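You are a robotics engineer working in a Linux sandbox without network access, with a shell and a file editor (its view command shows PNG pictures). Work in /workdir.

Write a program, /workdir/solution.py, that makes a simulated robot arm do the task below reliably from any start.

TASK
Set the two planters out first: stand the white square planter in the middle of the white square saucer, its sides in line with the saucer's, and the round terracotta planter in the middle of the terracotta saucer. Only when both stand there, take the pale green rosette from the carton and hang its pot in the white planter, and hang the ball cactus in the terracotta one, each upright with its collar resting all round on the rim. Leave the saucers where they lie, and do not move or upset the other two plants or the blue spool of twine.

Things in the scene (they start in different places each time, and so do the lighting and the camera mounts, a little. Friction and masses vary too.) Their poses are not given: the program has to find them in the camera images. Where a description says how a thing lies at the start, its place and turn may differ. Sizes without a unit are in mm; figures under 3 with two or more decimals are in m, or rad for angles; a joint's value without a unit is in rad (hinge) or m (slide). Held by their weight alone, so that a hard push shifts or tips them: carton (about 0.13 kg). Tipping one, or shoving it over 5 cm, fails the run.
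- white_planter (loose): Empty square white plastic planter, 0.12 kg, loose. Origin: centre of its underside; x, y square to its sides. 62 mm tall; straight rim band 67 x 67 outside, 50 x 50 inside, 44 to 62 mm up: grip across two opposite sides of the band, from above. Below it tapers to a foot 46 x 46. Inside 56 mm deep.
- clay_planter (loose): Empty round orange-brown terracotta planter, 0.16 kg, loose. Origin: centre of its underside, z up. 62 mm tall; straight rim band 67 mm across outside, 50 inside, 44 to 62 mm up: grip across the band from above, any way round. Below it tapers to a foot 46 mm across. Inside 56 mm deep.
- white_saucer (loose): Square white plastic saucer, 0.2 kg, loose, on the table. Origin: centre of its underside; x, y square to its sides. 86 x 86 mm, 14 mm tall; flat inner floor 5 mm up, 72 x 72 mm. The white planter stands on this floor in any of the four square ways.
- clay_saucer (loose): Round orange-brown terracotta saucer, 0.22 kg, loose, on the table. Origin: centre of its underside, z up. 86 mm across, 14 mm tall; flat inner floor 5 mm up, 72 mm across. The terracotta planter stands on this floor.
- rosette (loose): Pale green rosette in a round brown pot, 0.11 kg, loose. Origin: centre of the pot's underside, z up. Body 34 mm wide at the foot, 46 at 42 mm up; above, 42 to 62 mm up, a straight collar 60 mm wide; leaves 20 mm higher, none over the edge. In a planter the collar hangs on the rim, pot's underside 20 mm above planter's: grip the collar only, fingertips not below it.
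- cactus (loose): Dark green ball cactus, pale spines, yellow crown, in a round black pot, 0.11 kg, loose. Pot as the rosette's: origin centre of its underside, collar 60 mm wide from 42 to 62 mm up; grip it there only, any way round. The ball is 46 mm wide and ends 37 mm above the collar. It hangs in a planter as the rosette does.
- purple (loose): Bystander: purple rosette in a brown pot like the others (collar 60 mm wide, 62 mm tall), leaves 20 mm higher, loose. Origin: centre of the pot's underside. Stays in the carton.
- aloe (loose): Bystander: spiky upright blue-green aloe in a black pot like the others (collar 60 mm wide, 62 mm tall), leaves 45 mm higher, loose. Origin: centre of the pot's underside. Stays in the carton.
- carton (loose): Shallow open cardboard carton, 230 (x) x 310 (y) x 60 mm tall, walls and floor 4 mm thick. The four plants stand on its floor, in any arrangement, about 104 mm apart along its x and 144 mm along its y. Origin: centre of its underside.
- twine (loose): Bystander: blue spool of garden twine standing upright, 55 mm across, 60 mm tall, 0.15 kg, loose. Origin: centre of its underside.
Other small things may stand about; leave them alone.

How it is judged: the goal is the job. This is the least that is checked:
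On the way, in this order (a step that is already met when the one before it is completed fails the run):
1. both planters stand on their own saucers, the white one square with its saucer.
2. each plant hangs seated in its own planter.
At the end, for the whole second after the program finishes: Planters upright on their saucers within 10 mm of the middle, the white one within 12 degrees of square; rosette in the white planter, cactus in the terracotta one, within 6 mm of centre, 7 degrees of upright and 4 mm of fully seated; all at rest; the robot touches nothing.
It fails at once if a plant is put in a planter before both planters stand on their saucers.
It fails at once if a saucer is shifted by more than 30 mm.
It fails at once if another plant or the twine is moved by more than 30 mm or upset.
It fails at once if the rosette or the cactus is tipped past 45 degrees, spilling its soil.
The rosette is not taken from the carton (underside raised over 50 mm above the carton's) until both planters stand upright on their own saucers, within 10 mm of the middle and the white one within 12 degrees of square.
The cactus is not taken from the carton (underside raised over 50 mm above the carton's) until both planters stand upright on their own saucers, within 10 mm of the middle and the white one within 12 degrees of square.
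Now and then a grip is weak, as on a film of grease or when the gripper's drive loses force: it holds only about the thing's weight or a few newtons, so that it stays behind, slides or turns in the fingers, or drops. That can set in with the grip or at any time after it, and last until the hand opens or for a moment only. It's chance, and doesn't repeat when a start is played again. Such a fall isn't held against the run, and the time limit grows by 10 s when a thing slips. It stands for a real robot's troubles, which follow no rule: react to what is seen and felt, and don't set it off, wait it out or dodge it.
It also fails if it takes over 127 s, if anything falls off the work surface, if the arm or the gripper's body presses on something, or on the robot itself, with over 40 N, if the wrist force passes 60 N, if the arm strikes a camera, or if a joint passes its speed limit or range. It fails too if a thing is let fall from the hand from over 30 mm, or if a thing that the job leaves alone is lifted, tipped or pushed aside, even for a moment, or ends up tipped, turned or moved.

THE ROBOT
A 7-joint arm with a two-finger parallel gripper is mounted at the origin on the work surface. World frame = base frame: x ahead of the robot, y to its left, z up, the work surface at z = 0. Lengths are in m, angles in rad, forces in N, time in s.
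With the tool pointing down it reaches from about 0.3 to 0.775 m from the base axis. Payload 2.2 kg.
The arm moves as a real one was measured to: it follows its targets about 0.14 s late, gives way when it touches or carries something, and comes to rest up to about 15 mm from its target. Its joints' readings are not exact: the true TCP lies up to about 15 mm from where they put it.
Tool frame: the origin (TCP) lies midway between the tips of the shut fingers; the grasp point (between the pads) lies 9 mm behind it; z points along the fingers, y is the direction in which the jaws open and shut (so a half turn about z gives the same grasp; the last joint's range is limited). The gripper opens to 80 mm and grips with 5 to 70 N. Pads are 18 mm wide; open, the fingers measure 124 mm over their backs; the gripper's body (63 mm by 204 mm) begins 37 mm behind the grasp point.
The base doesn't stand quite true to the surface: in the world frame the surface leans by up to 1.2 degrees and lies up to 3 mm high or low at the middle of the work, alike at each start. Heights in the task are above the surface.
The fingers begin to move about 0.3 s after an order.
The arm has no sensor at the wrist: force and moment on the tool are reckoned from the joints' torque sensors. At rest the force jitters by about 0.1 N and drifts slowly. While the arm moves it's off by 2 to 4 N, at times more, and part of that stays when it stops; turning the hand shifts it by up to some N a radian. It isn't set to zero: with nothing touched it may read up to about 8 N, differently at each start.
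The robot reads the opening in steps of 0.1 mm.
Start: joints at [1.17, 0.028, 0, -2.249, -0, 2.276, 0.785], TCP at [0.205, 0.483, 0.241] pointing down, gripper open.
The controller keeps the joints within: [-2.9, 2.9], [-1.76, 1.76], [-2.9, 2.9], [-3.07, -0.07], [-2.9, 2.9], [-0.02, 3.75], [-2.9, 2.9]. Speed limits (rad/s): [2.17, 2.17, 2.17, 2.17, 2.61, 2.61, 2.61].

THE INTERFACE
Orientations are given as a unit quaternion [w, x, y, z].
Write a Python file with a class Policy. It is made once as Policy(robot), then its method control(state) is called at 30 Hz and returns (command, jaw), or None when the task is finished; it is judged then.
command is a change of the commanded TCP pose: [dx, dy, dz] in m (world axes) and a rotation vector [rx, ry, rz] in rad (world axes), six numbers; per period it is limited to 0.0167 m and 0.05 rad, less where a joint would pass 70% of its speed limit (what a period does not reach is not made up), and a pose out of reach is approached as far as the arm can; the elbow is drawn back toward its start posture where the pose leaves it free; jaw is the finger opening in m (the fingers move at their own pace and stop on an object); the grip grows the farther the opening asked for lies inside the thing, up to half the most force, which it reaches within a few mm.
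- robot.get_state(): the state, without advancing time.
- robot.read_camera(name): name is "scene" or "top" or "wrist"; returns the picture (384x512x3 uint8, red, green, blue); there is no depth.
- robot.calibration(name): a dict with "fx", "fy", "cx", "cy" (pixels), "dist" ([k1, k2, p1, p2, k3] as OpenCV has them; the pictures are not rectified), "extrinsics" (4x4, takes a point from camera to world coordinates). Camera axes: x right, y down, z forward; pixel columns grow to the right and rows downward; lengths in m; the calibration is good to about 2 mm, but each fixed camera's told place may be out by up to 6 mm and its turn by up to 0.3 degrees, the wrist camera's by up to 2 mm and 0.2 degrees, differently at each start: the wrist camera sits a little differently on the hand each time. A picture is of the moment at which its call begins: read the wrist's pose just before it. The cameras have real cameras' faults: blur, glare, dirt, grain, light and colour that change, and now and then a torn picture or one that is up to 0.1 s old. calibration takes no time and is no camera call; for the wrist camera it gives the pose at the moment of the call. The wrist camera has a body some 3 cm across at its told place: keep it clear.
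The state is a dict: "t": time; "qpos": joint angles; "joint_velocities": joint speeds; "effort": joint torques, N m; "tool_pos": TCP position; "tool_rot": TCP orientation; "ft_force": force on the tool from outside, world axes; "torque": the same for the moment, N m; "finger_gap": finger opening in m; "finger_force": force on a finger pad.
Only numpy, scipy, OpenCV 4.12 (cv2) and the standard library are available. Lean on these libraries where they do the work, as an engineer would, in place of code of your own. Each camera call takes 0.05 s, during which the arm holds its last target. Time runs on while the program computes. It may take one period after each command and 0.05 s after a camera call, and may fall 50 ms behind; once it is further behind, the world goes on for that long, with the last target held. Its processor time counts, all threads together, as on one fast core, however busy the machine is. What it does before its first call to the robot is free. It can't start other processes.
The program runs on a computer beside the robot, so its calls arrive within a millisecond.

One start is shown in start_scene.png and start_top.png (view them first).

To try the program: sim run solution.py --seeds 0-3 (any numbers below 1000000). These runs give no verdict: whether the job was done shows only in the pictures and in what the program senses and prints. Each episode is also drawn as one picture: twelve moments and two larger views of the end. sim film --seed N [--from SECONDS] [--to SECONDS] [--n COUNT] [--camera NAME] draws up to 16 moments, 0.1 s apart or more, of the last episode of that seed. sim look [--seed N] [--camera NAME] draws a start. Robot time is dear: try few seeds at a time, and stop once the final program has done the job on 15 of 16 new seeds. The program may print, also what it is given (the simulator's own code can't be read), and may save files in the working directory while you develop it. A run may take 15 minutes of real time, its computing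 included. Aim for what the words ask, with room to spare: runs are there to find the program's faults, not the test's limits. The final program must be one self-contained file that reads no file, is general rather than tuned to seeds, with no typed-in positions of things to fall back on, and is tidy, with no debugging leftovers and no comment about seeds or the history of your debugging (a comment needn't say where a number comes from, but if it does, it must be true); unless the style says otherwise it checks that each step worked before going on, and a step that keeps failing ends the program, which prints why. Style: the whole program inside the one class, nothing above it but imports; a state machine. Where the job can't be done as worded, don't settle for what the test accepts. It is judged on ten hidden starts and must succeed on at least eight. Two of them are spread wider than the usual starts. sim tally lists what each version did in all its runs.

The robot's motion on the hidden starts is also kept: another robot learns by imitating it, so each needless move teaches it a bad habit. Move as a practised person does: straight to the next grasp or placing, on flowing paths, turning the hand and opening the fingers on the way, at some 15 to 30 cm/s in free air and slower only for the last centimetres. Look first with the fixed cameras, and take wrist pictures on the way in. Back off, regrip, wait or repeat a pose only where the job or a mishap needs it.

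```bash
cd /workdir; ls -la; sim --help; nproc; python3 -c "import cv2,scipy,numpy;print(cv2.__version__,scipy.__version__,numpy.__version__)"; pip list 2>/dev/null
```

View /workdir/start_scene.png

View /workdir/start_top.png

```text
total 456
drwxr-xr-x  3 agent agent   4096 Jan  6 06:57 .
drwxr-xr-x 23 root  root    4096 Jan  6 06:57 ..
drwxr-xr-x  2 agent agent   4096 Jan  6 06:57 pics
-rw-r--r--  1 agent agent 233726 Jan  1  1970 start_scene.png
-rw-r--r--  1 agent agent 215912 Jan  1  1970 start_top.png
usage: sim [-h] {run,look,film,tally} ...

positional arguments:
  {run,look,film,tally}

options:
  -h, --help            show this help message and exit
4
4.12.0 1.16.1 2.3.5
```

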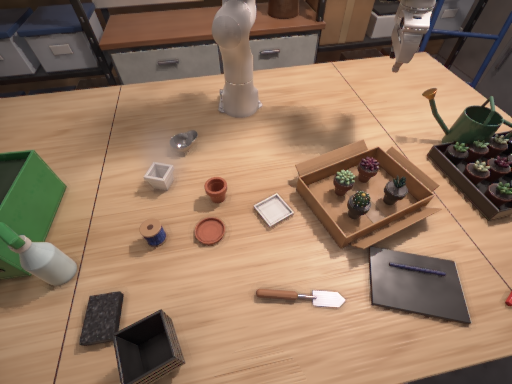

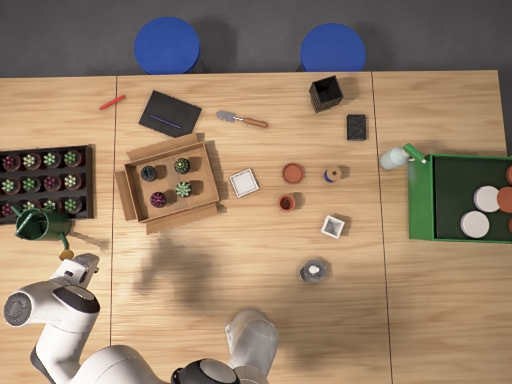

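```bash
cd /workdir; for c in run look film tally; do sim $c --help; done; ls pics; for s in 0 1 2 3 4 5; do sim look --seed $s --camera top; done; ls pics
```

```text
usage: sim run [-h] [--seeds SEEDS] [--film] program

positional arguments:
  program

options:
  -h, --help     show this help message and exit
  --seeds SEEDS
  --film
usage: sim look [-h] [--seed SEED] [--camera CAMERA]

options:
  -h, --help       show this help message and exit
  --seed SEED
  --camera CAMERA
usage: sim film [-h] [--seed SEED] [--from START] [--to STOP] [--n N]
                [--camera CAMERA]

options:
  -h, --help       show this help message and exit
  --seed SEED
  --from START
  --to STOP
  --n N
  --camera CAMERA
usage: sim tally [-h] [program]

positional arguments:
  program

options:
  -h, --help  show this help message and exit
picture: /workdir/pics/look_1.png
picture: /workdir/pics/look_2.png
picture: /workdir/pics/look_3.png
picture: /workdir/pics/look_4.png
picture: /workdir/pics/look_5.png
picture: /workdir/pics/look_6.png
look_1.png
look_2.png
look_3.png
look_4.png
look_5.png
look_6.png
```

```bash
cd /workdir; python3 -c "
import cv2,numpy as np
im=[cv2.imread(f'pics/look_{i}.png') for i in range(1,7)]
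print(im[0].shape)
cv2.imwrite('m.png',np.vstack([np.hstack(im[:3]),np.hstack(im[3:])]))"
```

View /workdir/m.png

```text
(384, 512, 3)
```

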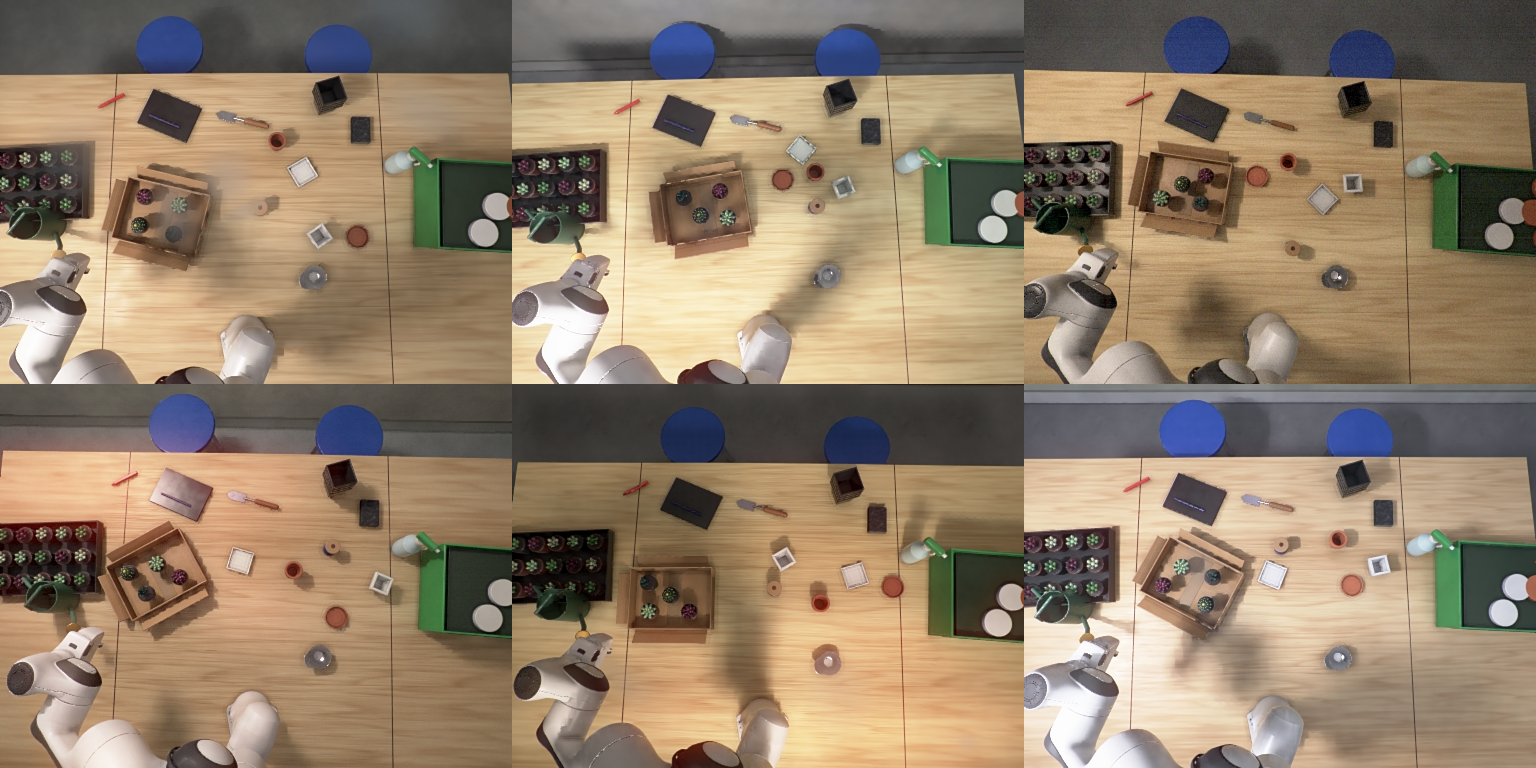

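```bash
cd /workdir; mkdir -p data; cat > probe0.py <<'E'
import numpy as np, cv2, pickle, time
class Policy:
    def __init__(s, robot):
        s.r=robot
    def control(s, st):
        d={'st':st}
        for c in ['top','scene','wrist']:
            d[c]=s.r.read_camera(c); d[c+'_cal']=s.r.calibration(c)
            print(c,d[c+'_cal'])
        print(st)
        pickle.dump(d,open('data/p0_%d.pkl'%time.time_ns(),'wb'))
        return None
E
sim run probe0.py --seeds 0; sim look --seed 0 --camera wrist; ls data pics
```

```text
seed 0: ran (1.45 s)
  peaks (forces smoothed over 0.04 s; joint_speed as a share of its limit): {'wrist_N': 0.02, 'joint_speed': 0.0}
  printed:
    top {'fx': 314.25600000000003, 'fy': 313.77600000000007, 'cx': 257.38800000000003, 'cy': 194.5, 'dist': array([-0.05363,  0.0599 ,  0.00045,  0.00134, -0.0205 ]), 'extrinsics': array([[-0.00733402, -0.99203235,  0.12576971,  0.3646307 ],
           [-0.99997065,  0.0075543 ,  0.00127458, -0.04203321],
           [-0.00221453, -0.12575668, -0.99205864,  1.17426329],
           [ 0.        ,  0.        ,  0.        ,  1.        ]])}
    scene {'fx': 265.70666666666665, 'fy': 265.70666666666665, 'cx': 255.5, 'cy': 191.5, 'dist': array([0.0016, 0.    , 0.    , 0.    , 0.    ]), 'extrinsics': array([[ 0.186167  ,  0.79513434, -0.57715095,  0.9610034 ],
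           [ 0.98246657, -0.1446369 ,  0.11764182, -0.12104952],
           [ 0.01006373, -0.58893254, -0.80811953,  0.68331212],
           [ 0.        ,  0.        ,  0.        ,  1.        ]])}
    wrist {'fx': 185.52830313014823, 'fy': 185.55993410214165, 'cx': 260.991136738056, 'cy': 192.44260296540364, 'dist': array([0., 0., 0., 0., 0.]), 'extrinsics': array([[ 9.20029765e-01, -3.71337628e-01, -1.25114335e-01,
             2.23776405e-01],
           [-3.91848255e-01, -8.71529722e-01, -2.94772604e-01,
             5.48989908e-01],
           [ 4.19297594e-04,  3.20225404e-01, -9.47341288e-01,
             3.33055478e-01],
           [ 0.00000000e+00,  0.00000000e+00,  0.00000000e+00,
             1.00000000e+00]])}
    {'t': 0.0, 'qpos': array([ 1.16988462e+00,  2.76687897e-02,  1.23668647e-04, -2.24935601e+00,
           -6.02216191e-08,  2.27611182e+00,  7.85428770e-01]), 'joint_velocities': array([-6.20348706e-04, -5.87272090e-04, -5.40170700e-04, -2.35039921e-04,
            1.80007571e-04,  8.15061431e-04,  2.12557265e-05]), 'effort': array([  1.00076295, -31.7065175 ,   1.04919555,  21.4604301 ,
             0.72838808,   1.73638974,  -0.26415093]), 'tool_pos': array([0.20470962, 0.48312272, 0.24087956]), 'tool_rot': array([ 2.50674965e-04,  8.33718482e-01,  5.52189537e-01, -3.81509593e-04]), 'ft_force': array([ 2.78152592,  3.22219166, -5.26168555]), 'torque': array([ 0.3814153 , -0.67146214, -0.2105462 ]), 'finger_force': 0.0, 'finger_gap': 0.08055}
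1 run
picture: /workdir/pics/look_7.png
data:
p0_1799218703590885345.pkl

pics:
look_1.png
look_2.png
look_3.png
look_4.png
look_5.png
look_6.png
look_7.png
```

View /workdir/pics/look_7.png

```bash
cd /workdir; python3 -c "
import pickle,glob,numpy as np,cv2
from scipy.spatial.transform import Rotation as R
d=pickle.load(open(glob.glob('data/p0*')[0],'rb'))
q=d['st']['tool_rot'];Rt=R.from_quat([*q[1:],q[0]]).as_matrix()
E=d['wrist_cal']['extrinsics']
np.set_printoptions(precision=4,suppress=True)
print(Rt);print(Rt.T@E[:3,:3],Rt.T@(E[:3,3]-d['st']['tool_pos']))
a=cv2.resize(d['top'][100:290,90:420],None,fx=4,fy=4,interpolation=cv2.INTER_CUBIC)
b=cv2.resize(d['scene'][110:300,110:440],None,fx=4,fy=4,interpolation=cv2.INTER_CUBIC)
cv2.imwrite('m.png',np.vstack([a,b])[...,::-1])
"
```

View /workdir/m.png

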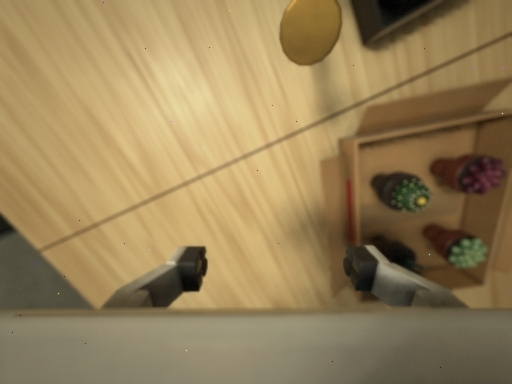

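```text
[[ 0.3902  0.9207 -0.0004]
 [ 0.9207 -0.3902 -0.0008]
 [-0.0009 -0.     -1.    ]]
[[-0.0018 -0.9476 -0.3194]
 [ 1.     -0.0019 -0.0002]
 [-0.0004 -0.3194  0.9476]] [ 0.068  -0.0081 -0.0922]
```

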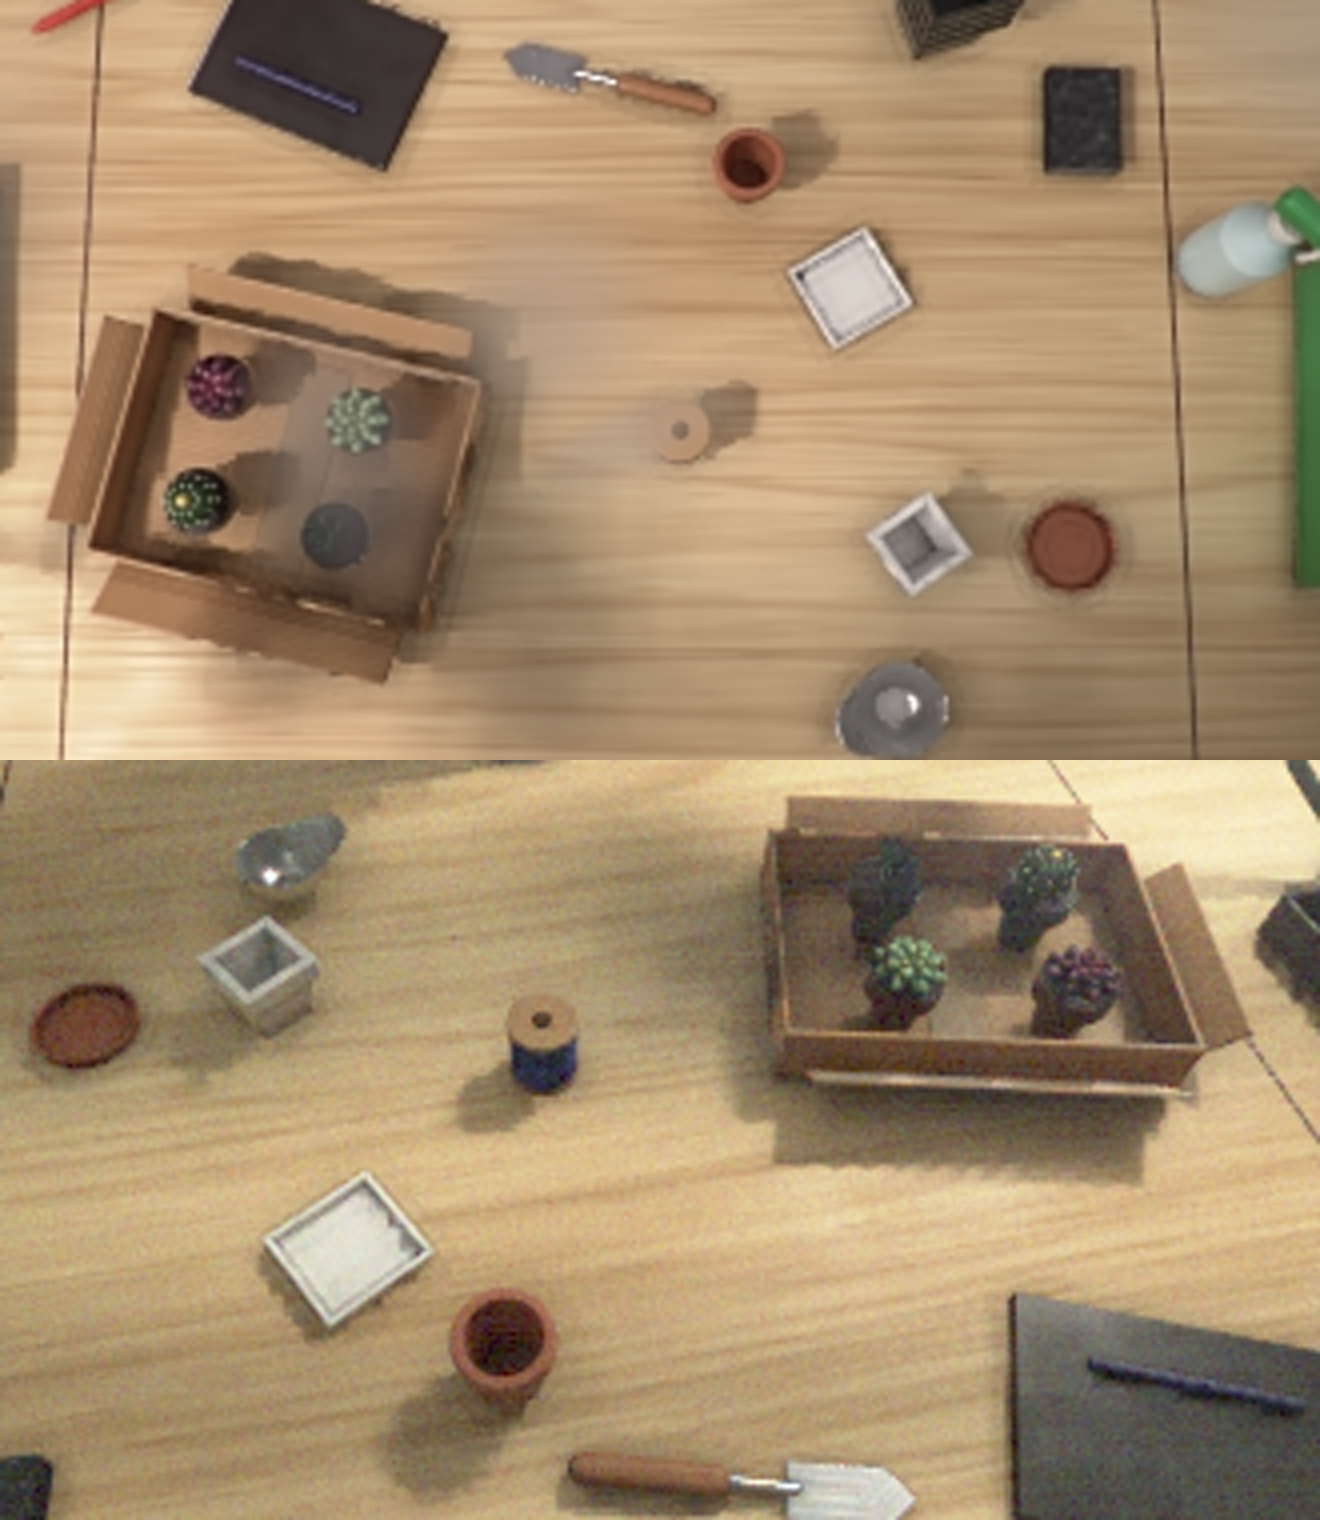

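```bash
cd /workdir; mkdir -p looks; time (for s in $(seq 0 47); do for c in top scene; do f=$(sim look --seed $s --camera $c | awk '{print $2}'); mv $f looks/${c}_$s.png; done; done); rm pics/look*; sim tally
```

```text
version 1, probe0.py: 1 runs, on seeds 0; peak wrist force 0 N, highest fall 0 mm, largest shift of a thing to be left alone 0 mm
The program as it stands hasn't run.

real	3m34.147s
user	0m3.793s
sys	0m0.893s
```

```bash
cd /workdir; python3 -c "
import cv2,numpy as np
for c,sl in (('top',np.s_[90:310,70:440]),('scene',np.s_[90:310,80:450])):
  im=[cv2.imread(f'looks/{c}_{i}.png')[sl] for i in range(6,36)]
  cv2.imwrite(f'm_{c}.png',np.vstack([np.hstack(im[i:i+5]) for i in range(0,30,5)]))"
```

View /workdir/m_top.png

View /workdir/m_scene.png

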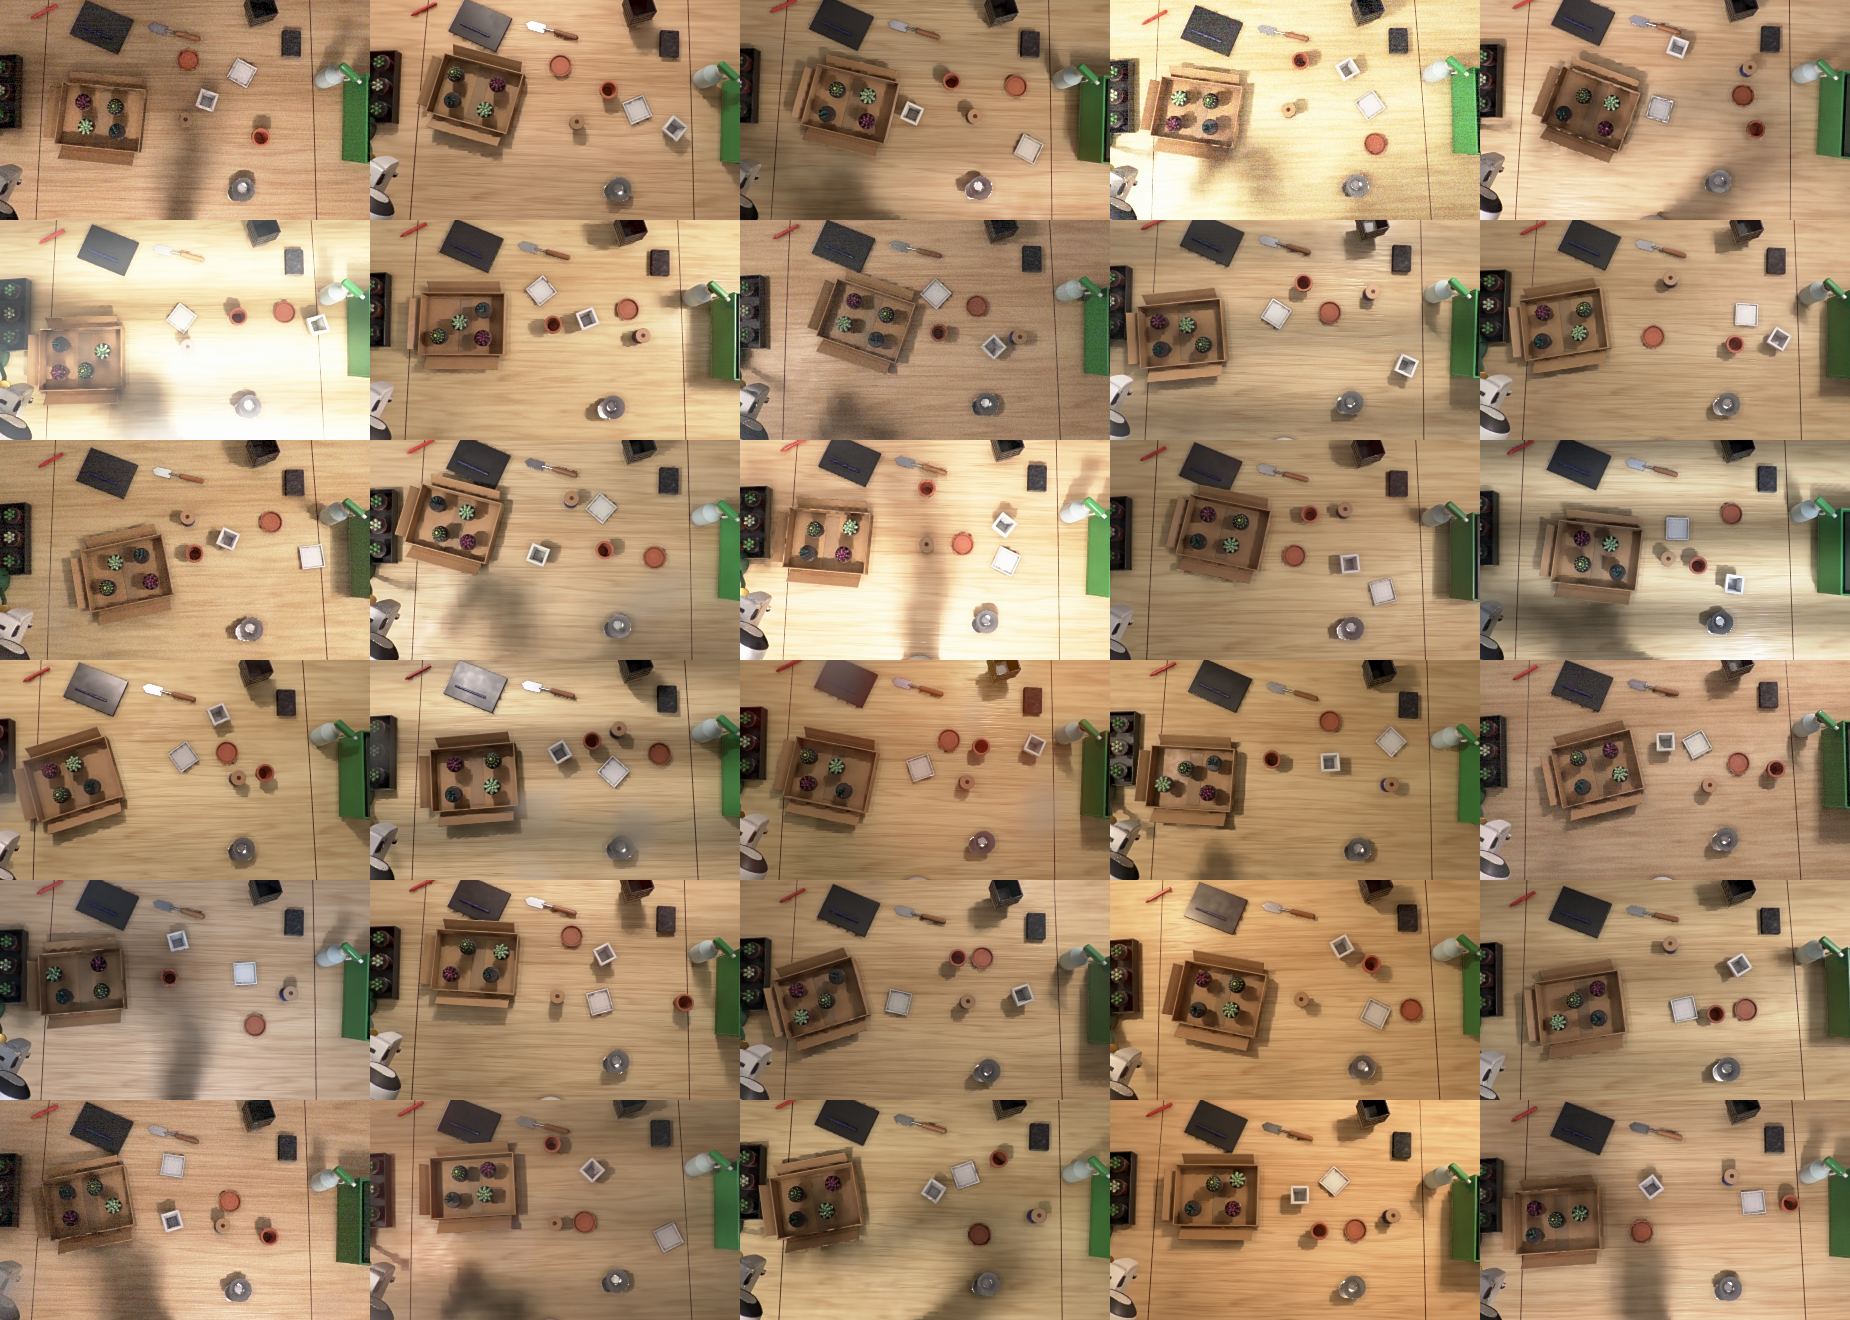

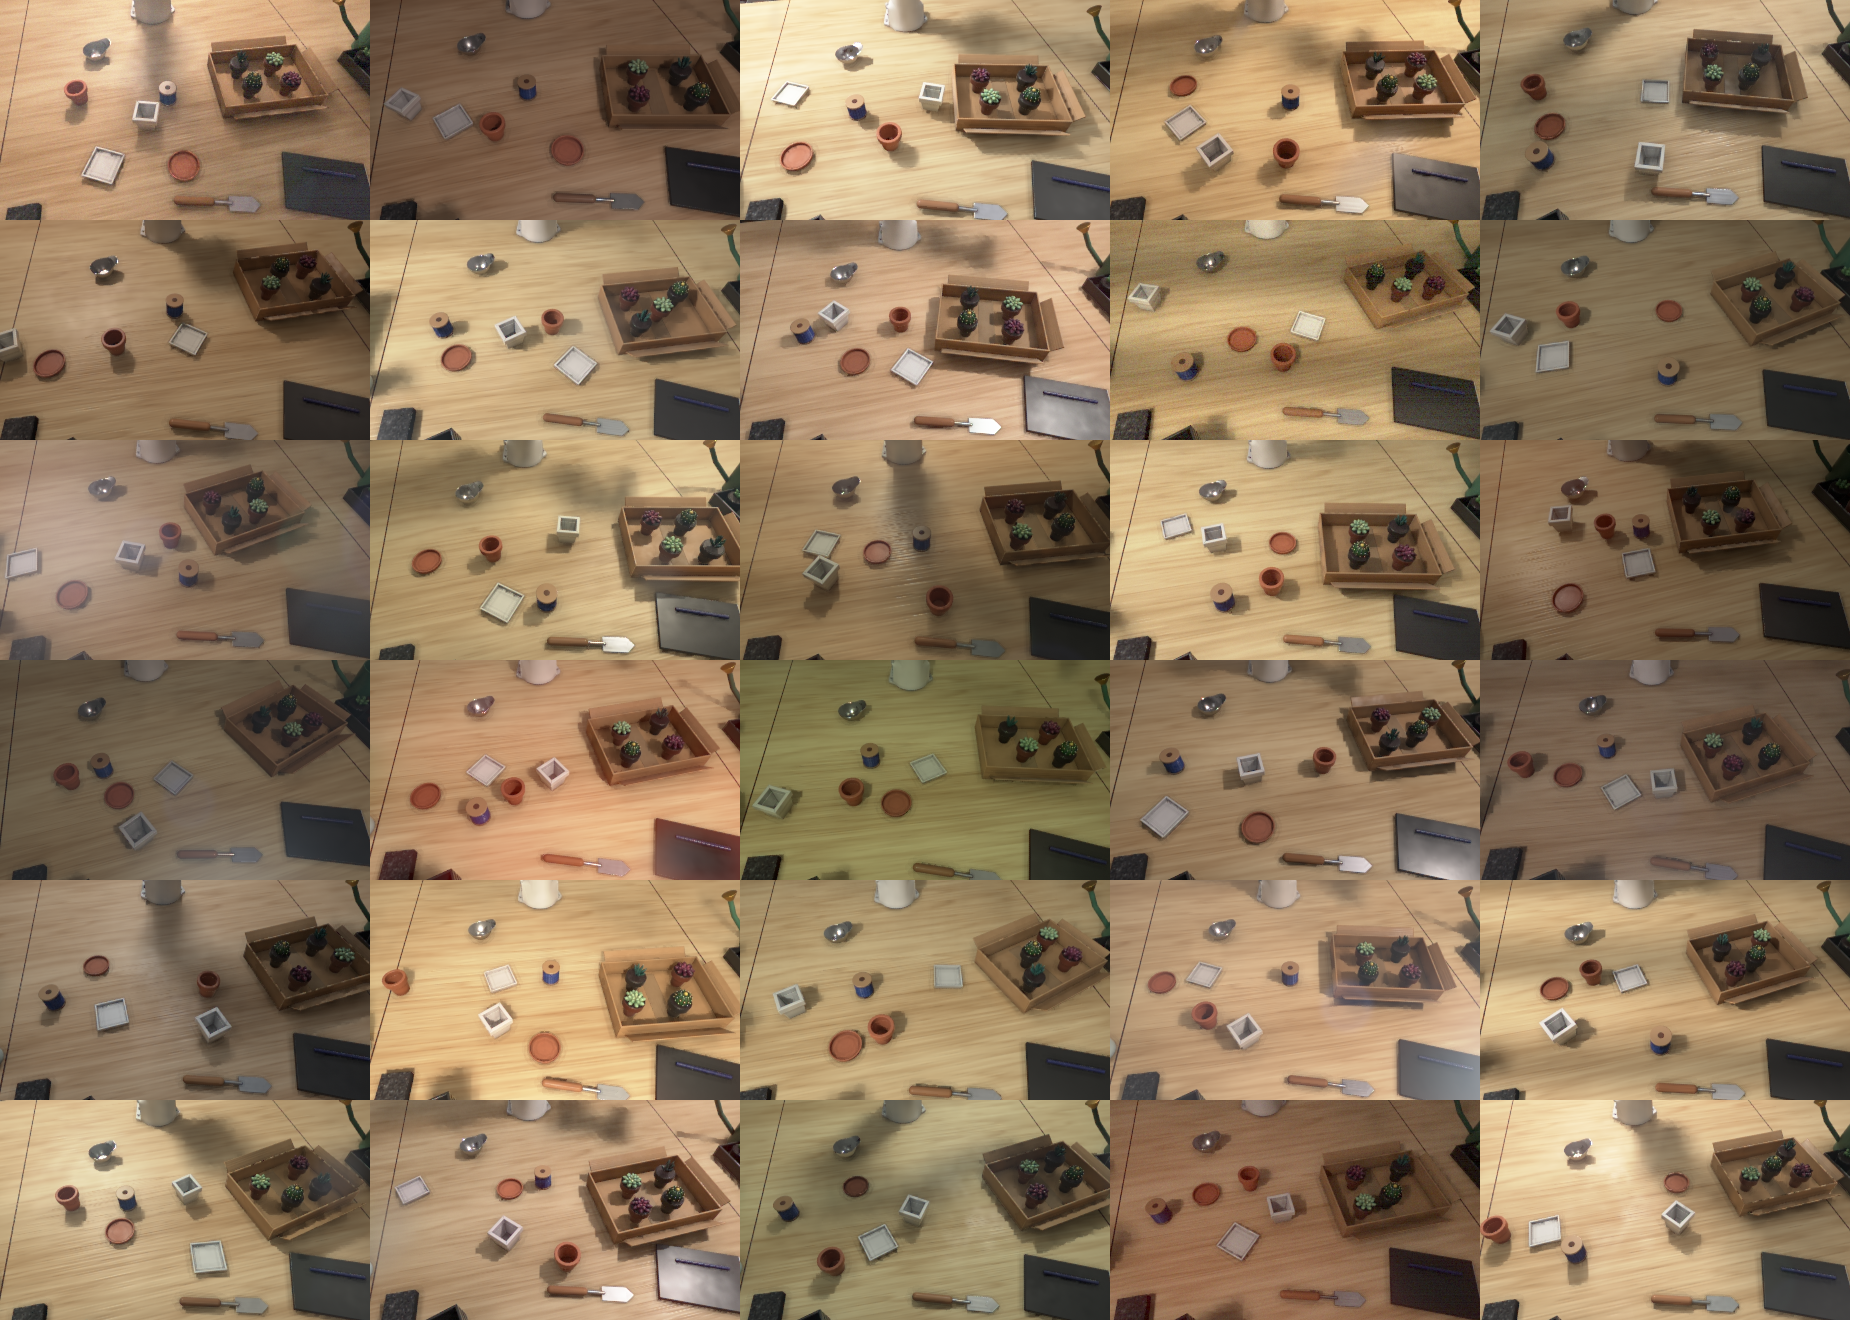

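```bash
cd /workdir; cat > reg.py <<'E'
import cv2,numpy as np,pickle,glob
d=pickle.load(open(glob.glob('data/p0*')[0],'rb'))
def prep(im):
    g=np.log(cv2.GaussianBlur(im.astype(np.float32).mean(2),(0,0),1.0)+10)
    g=g-cv2.GaussianBlur(g,(0,0),12)
    return np.clip(128+g*200,0,255).astype(np.uint8)
sift=cv2.SIFT_create(contrastThreshold=0.015)
out={}
for c in ['top','scene']:
    cal=d[c+'_cal'];K=np.array([[cal['fx'],0,cal['cx']],[0,cal['fy'],cal['cy']],[0,0,1]]);E=cal['extrinsics']
    k0,d0=sift.detectAndCompute(prep(d[c]),None)
    for s in range(48):
        im=cv2.imread(f'looks/{c}_{s}.png')[...,::-1]
        k1,d1=sift.detectAndCompute(prep(im),None)
        m=[a for a,b in cv2.BFMatcher().knnMatch(d0,d1,k=2) if a.distance<.8*b.distance]
        p0=np.float32([k0[a.queryIdx].pt for a in m]);p1=np.float32([k1[a.trainIdx].pt for a in m])
        n=cv2.undistortPoints(p0[:,None],K,cal['dist'])[:,0];r=np.c_[n,np.ones(len(n))]@E[:3,:3].T
        P=E[:3,3]+r*((0.01-E[2,3])/r[:,2])[:,None]
        ok=(np.linalg.norm(p0-p1,axis=1)<45)&(P[:,0]>-.1)&(P[:,0]<1)&(abs(P[:,1])<.9)
        Ei=np.linalg.inv(E)
        _,rv,tv,inl=cv2.solvePnPRansac(P[ok],p1[ok],K,cal['dist'],reprojectionError=2,iterationsCount=1000)
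        inl=inl[:,0]
        from scipy.optimize import least_squares
        from scipy.spatial.transform import Rotation as R
        def mk(x):
            T=E.copy();T[:3,:3]=R.from_rotvec(x[:3]).as_matrix()@E[:3,:3];T[:3,3]+=x[3:];return T
        def f(x):
            Ti=np.linalg.inv(mk(x));u=cv2.projectPoints(P[ok][inl],cv2.Rodrigues(Ti[:3,:3])[0],Ti[:3,3],K,cal['dist'])[0][:,0]
            return np.r_[(u-p1[ok][inl]).ravel(),x[3:]*50]
        x=least_squares(f,np.zeros(6)).x
        out[c,s]=dict(cal,extrinsics=mk(x))
        if s<8 or len(inl)<20: print(c,s,len(inl),x.round(3))
pickle.dump(out,open('data/cals.pkl','wb'))
E
python3 reg.py
```

```text
top 0 196 [-0. -0.  0. -0.  0. -0.]
top 1 26 [-0.009 -0.01  -0.019 -0.007  0.019  0.016]
top 2 10 [ 0.01   0.012  0.021  0.013 -0.013  0.037]
top 3 28 [0.016 0.034 0.032 0.017 0.015 0.038]
top 4 15 [ 0.013 -0.017  0.015 -0.014  0.005  0.031]
top 5 44 [-0.01   0.076 -0.006  0.084  0.013  0.033]
top 6 19 [ 0.003  0.087  0.004  0.122 -0.013  0.005]
top 7 9 [0.036 0.152 0.01  0.183 0.002 0.055]
top 8 14 [-0.003  0.028  0.036  0.032 -0.01   0.018]
top 11 14 [ 0.019 -0.007 -0.005 -0.005  0.003  0.032]
top 12 15 [-0.005  0.017  0.016  0.023  0.001  0.019]
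top 14 7 [-0.034  0.006 -0.015 -0.028  0.07  -0.006]
top 15 5 [-0.005  0.012  0.06  -0.001 -0.001 -0.   ]
top 16 15 [ 0.036 -0.013 -0.012 -0.002 -0.018  0.023]
top 19 14 [-0.001 -0.004  0.005  0.    -0.006  0.029]
top 20 10 [-0.022  0.014  0.    -0.003  0.027  0.041]
top 21 7 [-0.016 -0.004  0.01  -0.001  0.     0.002]
top 22 7 [ 0.027  0.002 -0.011  0.012 -0.008 -0.022]
top 23 5 [-0.002  0.013  0.029 -0.005  0.003  0.028]
Traceback (most recent call last):
  File "/workdir/reg.py", line 22, in <module>
    inl=inl[:,0]
        ~~~^^^^^
TypeError: 'NoneType' object is not subscriptable
```

```bash
cd /workdir; cat > reg.py <<'E'
import cv2,numpy as np,pickle,glob
from scipy.optimize import least_squares
from scipy.spatial.transform import Rotation as R
d=pickle.load(open(glob.glob('data/p0*')[0],'rb'))
def prep(im):
    g=np.log(cv2.GaussianBlur(im.astype(np.float32).mean(2),(0,0),1.0)+20)
    return g-cv2.GaussianBlur(g,(0,0),8)
# fixed landmarks in the seed 0 pictures: (u,v,height)
L={'top':[(112,101,.005),(169,115,.01),(243,120,.01),(329,95,.06),(360,130,.025),(314,277,.03),(118,78,0),(377,76,0),(400,162,.08),(418,243,.06),(85,148,.04)],
   'scene':None}
cal=d['top_cal'];K=lambda c:np.array([[c['fx'],0,c['cx']],[0,c['fy'],c['cy']],[0,0,1]])
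def back(cal,u,v,z):
    E=cal['extrinsics'];n=cv2.undistortPoints(np.float32([[[u,v]]]),K(cal),cal['dist'])[0,0];r=E[:3,:3]@[*n,1];return E[:3,3]+r*(z-E[2,3])/r[2]
def proj(cal,T,P):
    Ti=np.linalg.inv(T);return cv2.projectPoints(P,cv2.Rodrigues(Ti[:3,:3])[0],Ti[:3,3],K(cal),cal['dist'])[0][:,0]
P=np.array([back(cal,*l) for l in L['top']]+[[0,0,0.02]])
out={}
for c in ['top','scene']:
    cal=d[c+'_cal'];E=cal['extrinsics'];g0=cv2.copyMakeBorder(prep(d[c]),80,80,80,80,0);u0=proj(cal,E,P)
    for s in range(48):
        g=cv2.copyMakeBorder(prep(cv2.imread(f'looks/{c}_{s}.png')),80,80,80,80,0)
        U=[];Q=[]
        for p,u in zip(P,u0):
            if not(10<u[0]<502 and 10<u[1]<374): continue
            x,y=np.round(u).astype(int)+80;h=20;w=32
            m=cv2.matchTemplate(g[y-h-w:y+h+w+1,x-h-w:x+h+w+1],g0[y-h:y+h+1,x-h:x+h+1],cv2.TM_CCOEFF_NORMED)
            _,v,_,l=cv2.minMaxLoc(m)
            if v>.45:U.append(u+np.array(l)-w);Q.append(p)
        U=np.array(U);Q=np.array(Q)
        def mk(x):
            T=E.copy();T[:3,:3]=R.from_rotvec(x[:3]).as_matrix()@E[:3,:3];T[:3,3]+=x[3:];return T
        f=lambda x:np.r_[(proj(cal,mk(x),Q)-U).ravel(),x[3:]*40]
        r=least_squares(f,np.zeros(6),loss='soft_l1');r=least_squares(f,r.x,loss='cauchy')
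        out[c,s]=dict(cal,extrinsics=mk(r.x))
        print(c,s,len(U),np.median(abs(r.fun)).round(1),end=' | ')
pickle.dump(out,open('data/cals.pkl','wb'))
E
python3 reg.py
cat > ortho.py <<'E'
import cv2,numpy as np,pickle
cals=pickle.load(open('data/cals.pkl','rb'))
def proj(cal,P):
    E=cal['extrinsics'];c=(P-E[:3,3])@E[:3,:3];x=c[...,0]/c[...,2];y=c[...,1]/c[...,2];k1,k2,p1,p2,k3=cal['dist'];r=x*x+y*y
    f=1+r*(k1+r*(k2+r*k3));return (cal['fx']*(x*f+2*p1*x*y+p2*(r+2*x*x))+cal['cx']).astype('f'),(cal['fy']*(y*f+p1*(r+2*y*y)+2*p2*x*y)+cal['cy']).astype('f')
X,Y=np.meshgrid(np.arange(.8,.2,-.003),np.arange(.55,-.5,-.003),indexing='ij')
ims=[]
for s in range(30):
    o=[cv2.remap(cv2.imread(f'looks/{c}_{s}.png'),*proj(cals[c,s],np.dstack([X,Y,X*0+.012])),1) for c in ('top','scene')]
    ims.append(o[0]//2+o[1]//2)
cv2.imwrite('m.png',np.vstack([np.hstack(ims[i:i+5]) for i in range(0,30,5)]))
E
python3 ortho.py
```

View /workdir/m.png

```text
top 0 12 0.0 | top 1 12 0.3 | top 2 12 0.3 | top 3 11 0.4 | top 4 11 0.6 | top 5 12 0.3 | top 6 12 0.5 | top 7 11 0.6 | top 8 12 0.7 | top 9 12 0.3 | top 10 12 0.5 | top 11 11 0.4 | top 12 9 0.4 | top 13 12 0.2 | top 14 12 0.4 | top 15 11 0.5 | top 16 11 0.6 | top 17 12 0.4 | top 18 11 0.3 | top 19 11 0.4 | top 20 11 0.4 | top 21 10 0.4 | top 22 10 0.5 | top 23 10 0.5 | top 24 12 0.2 | top 25 11 0.6 | top 26 10 0.4 | top 27 11 1.8 | top 28 11 0.7 | top 29 12 0.4 | top 30 10 0.5 | top 31 11 0.5 | top 32 11 0.2 | top 33 12 0.2 | top 34 10 0.5 | top 35 11 0.2 | top 36 11 0.4 | top 37 12 0.4 | top 38 11 0.3 | top 39 11 0.4 | top 40 11 0.3 | top 41 11 0.5 | top 42 12 0.7 | top 43 12 0.2 | top 44 12 0.4 | top 45 12 0.2 | top 46 11 0.4 | top 47 11 0.7 | scene 0 9 0.0 | scene 1 9 0.4 | scene 2 9 0.6 | scene 3 9 0.4 | scene 4 9 0.2 | scene 5 9 0.2 | scene 6 9 0.6 | scene 7 8 0.9 | scene 8 7 0.4 | scene 9 9 0.3 | scene 10 9 0.3 | scene 11 9 0.3 | scene 12 9 0.7 | scene 13 9 0.4 | scene 14 9 0.5 | scene 15 8 1.7 | scene 16 8 0.5 | scene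 17 9 0.4 | scene 18 9 0.4 | scene 19 9 1.4 | scene 20 7 0.3 | scene 21 7 0.7 | scene 22 9 1.5 | scene 23 9 0.5 | scene 24 9 0.6 | scene 25 9 0.8 | scene 26 8 0.7 | scene 27 9 0.5 | scene 28 8 0.6 | scene 29 9 0.7 | scene 30 9 1.0 | scene 31 8 0.4 | scene 32 9 0.4 | scene 33 9 0.4 | scene 34 9 3.6 | scene 35 9 0.5 | scene 36 9 0.3 | scene 37 9 0.2 | scene 38 8 2.1 | scene 39 8 0.3 | scene 40 9 0.2 | scene 41 8 0.3 | scene 42 9 0.5 | scene 43 9 0.6 | scene 44 9 0.5 | scene 45 9 0.4 | scene 46 9 0.3 | scene 47 9 1.0 |
```

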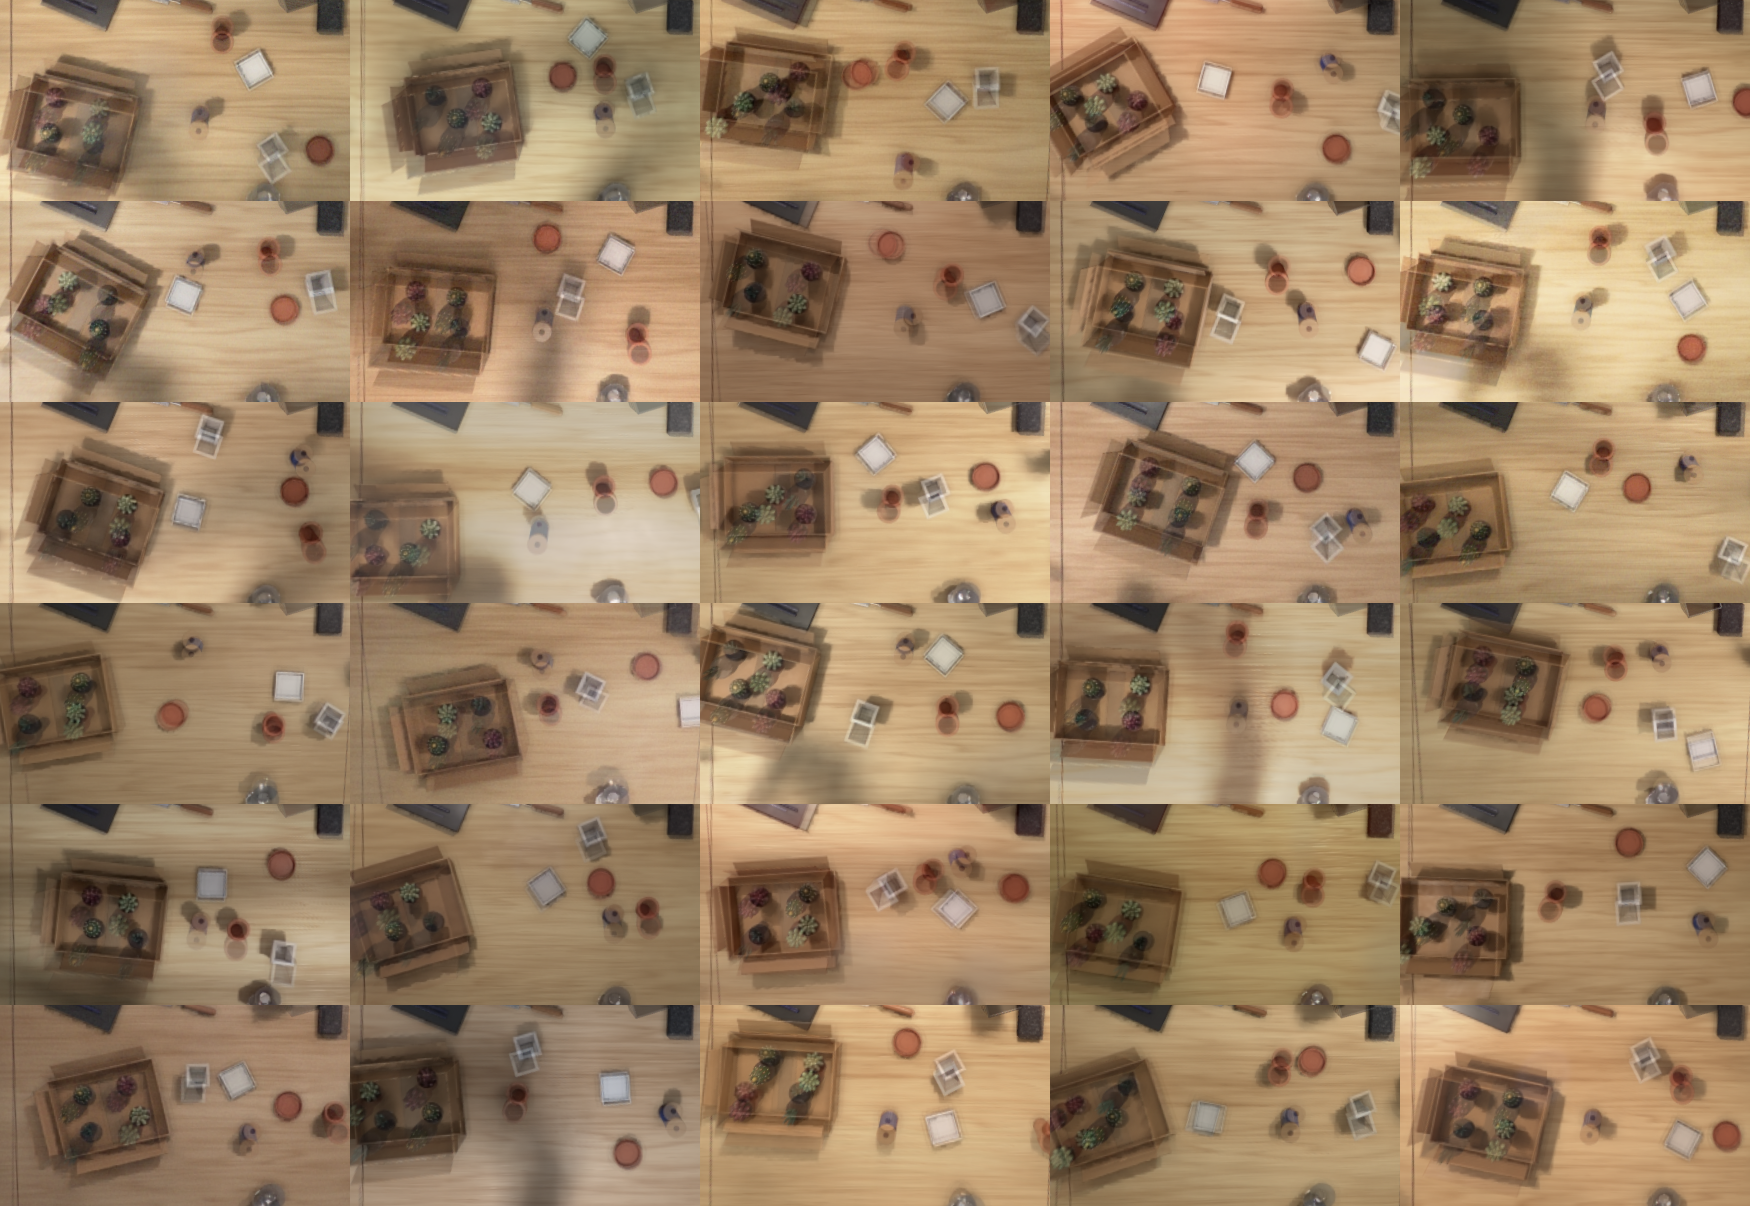

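```bash
cd /workdir; cat > o2.py <<'E'
exec(open('ortho.py').read().split('ims=[]')[0])
X,Y=np.meshgrid(np.arange(.76,.26,-.0015),np.arange(.62,.05,-.0015),indexing='ij')
ims=[]
for s in [0,7,11,12,15,17,21,24,28,31]:
    o=[cv2.remap(cv2.imread(f'looks/{c}_{s}.png'),*proj(cals[c,s],np.dstack([X,Y,X*0+.07])),2) for c in ('top','scene')]
    ims.append(np.vstack(o))
cv2.imwrite('m.png',np.vstack([np.hstack(ims[i:i+5]) for i in range(0,10,5)]))
E
python3 o2.py
```

View /workdir/m.png

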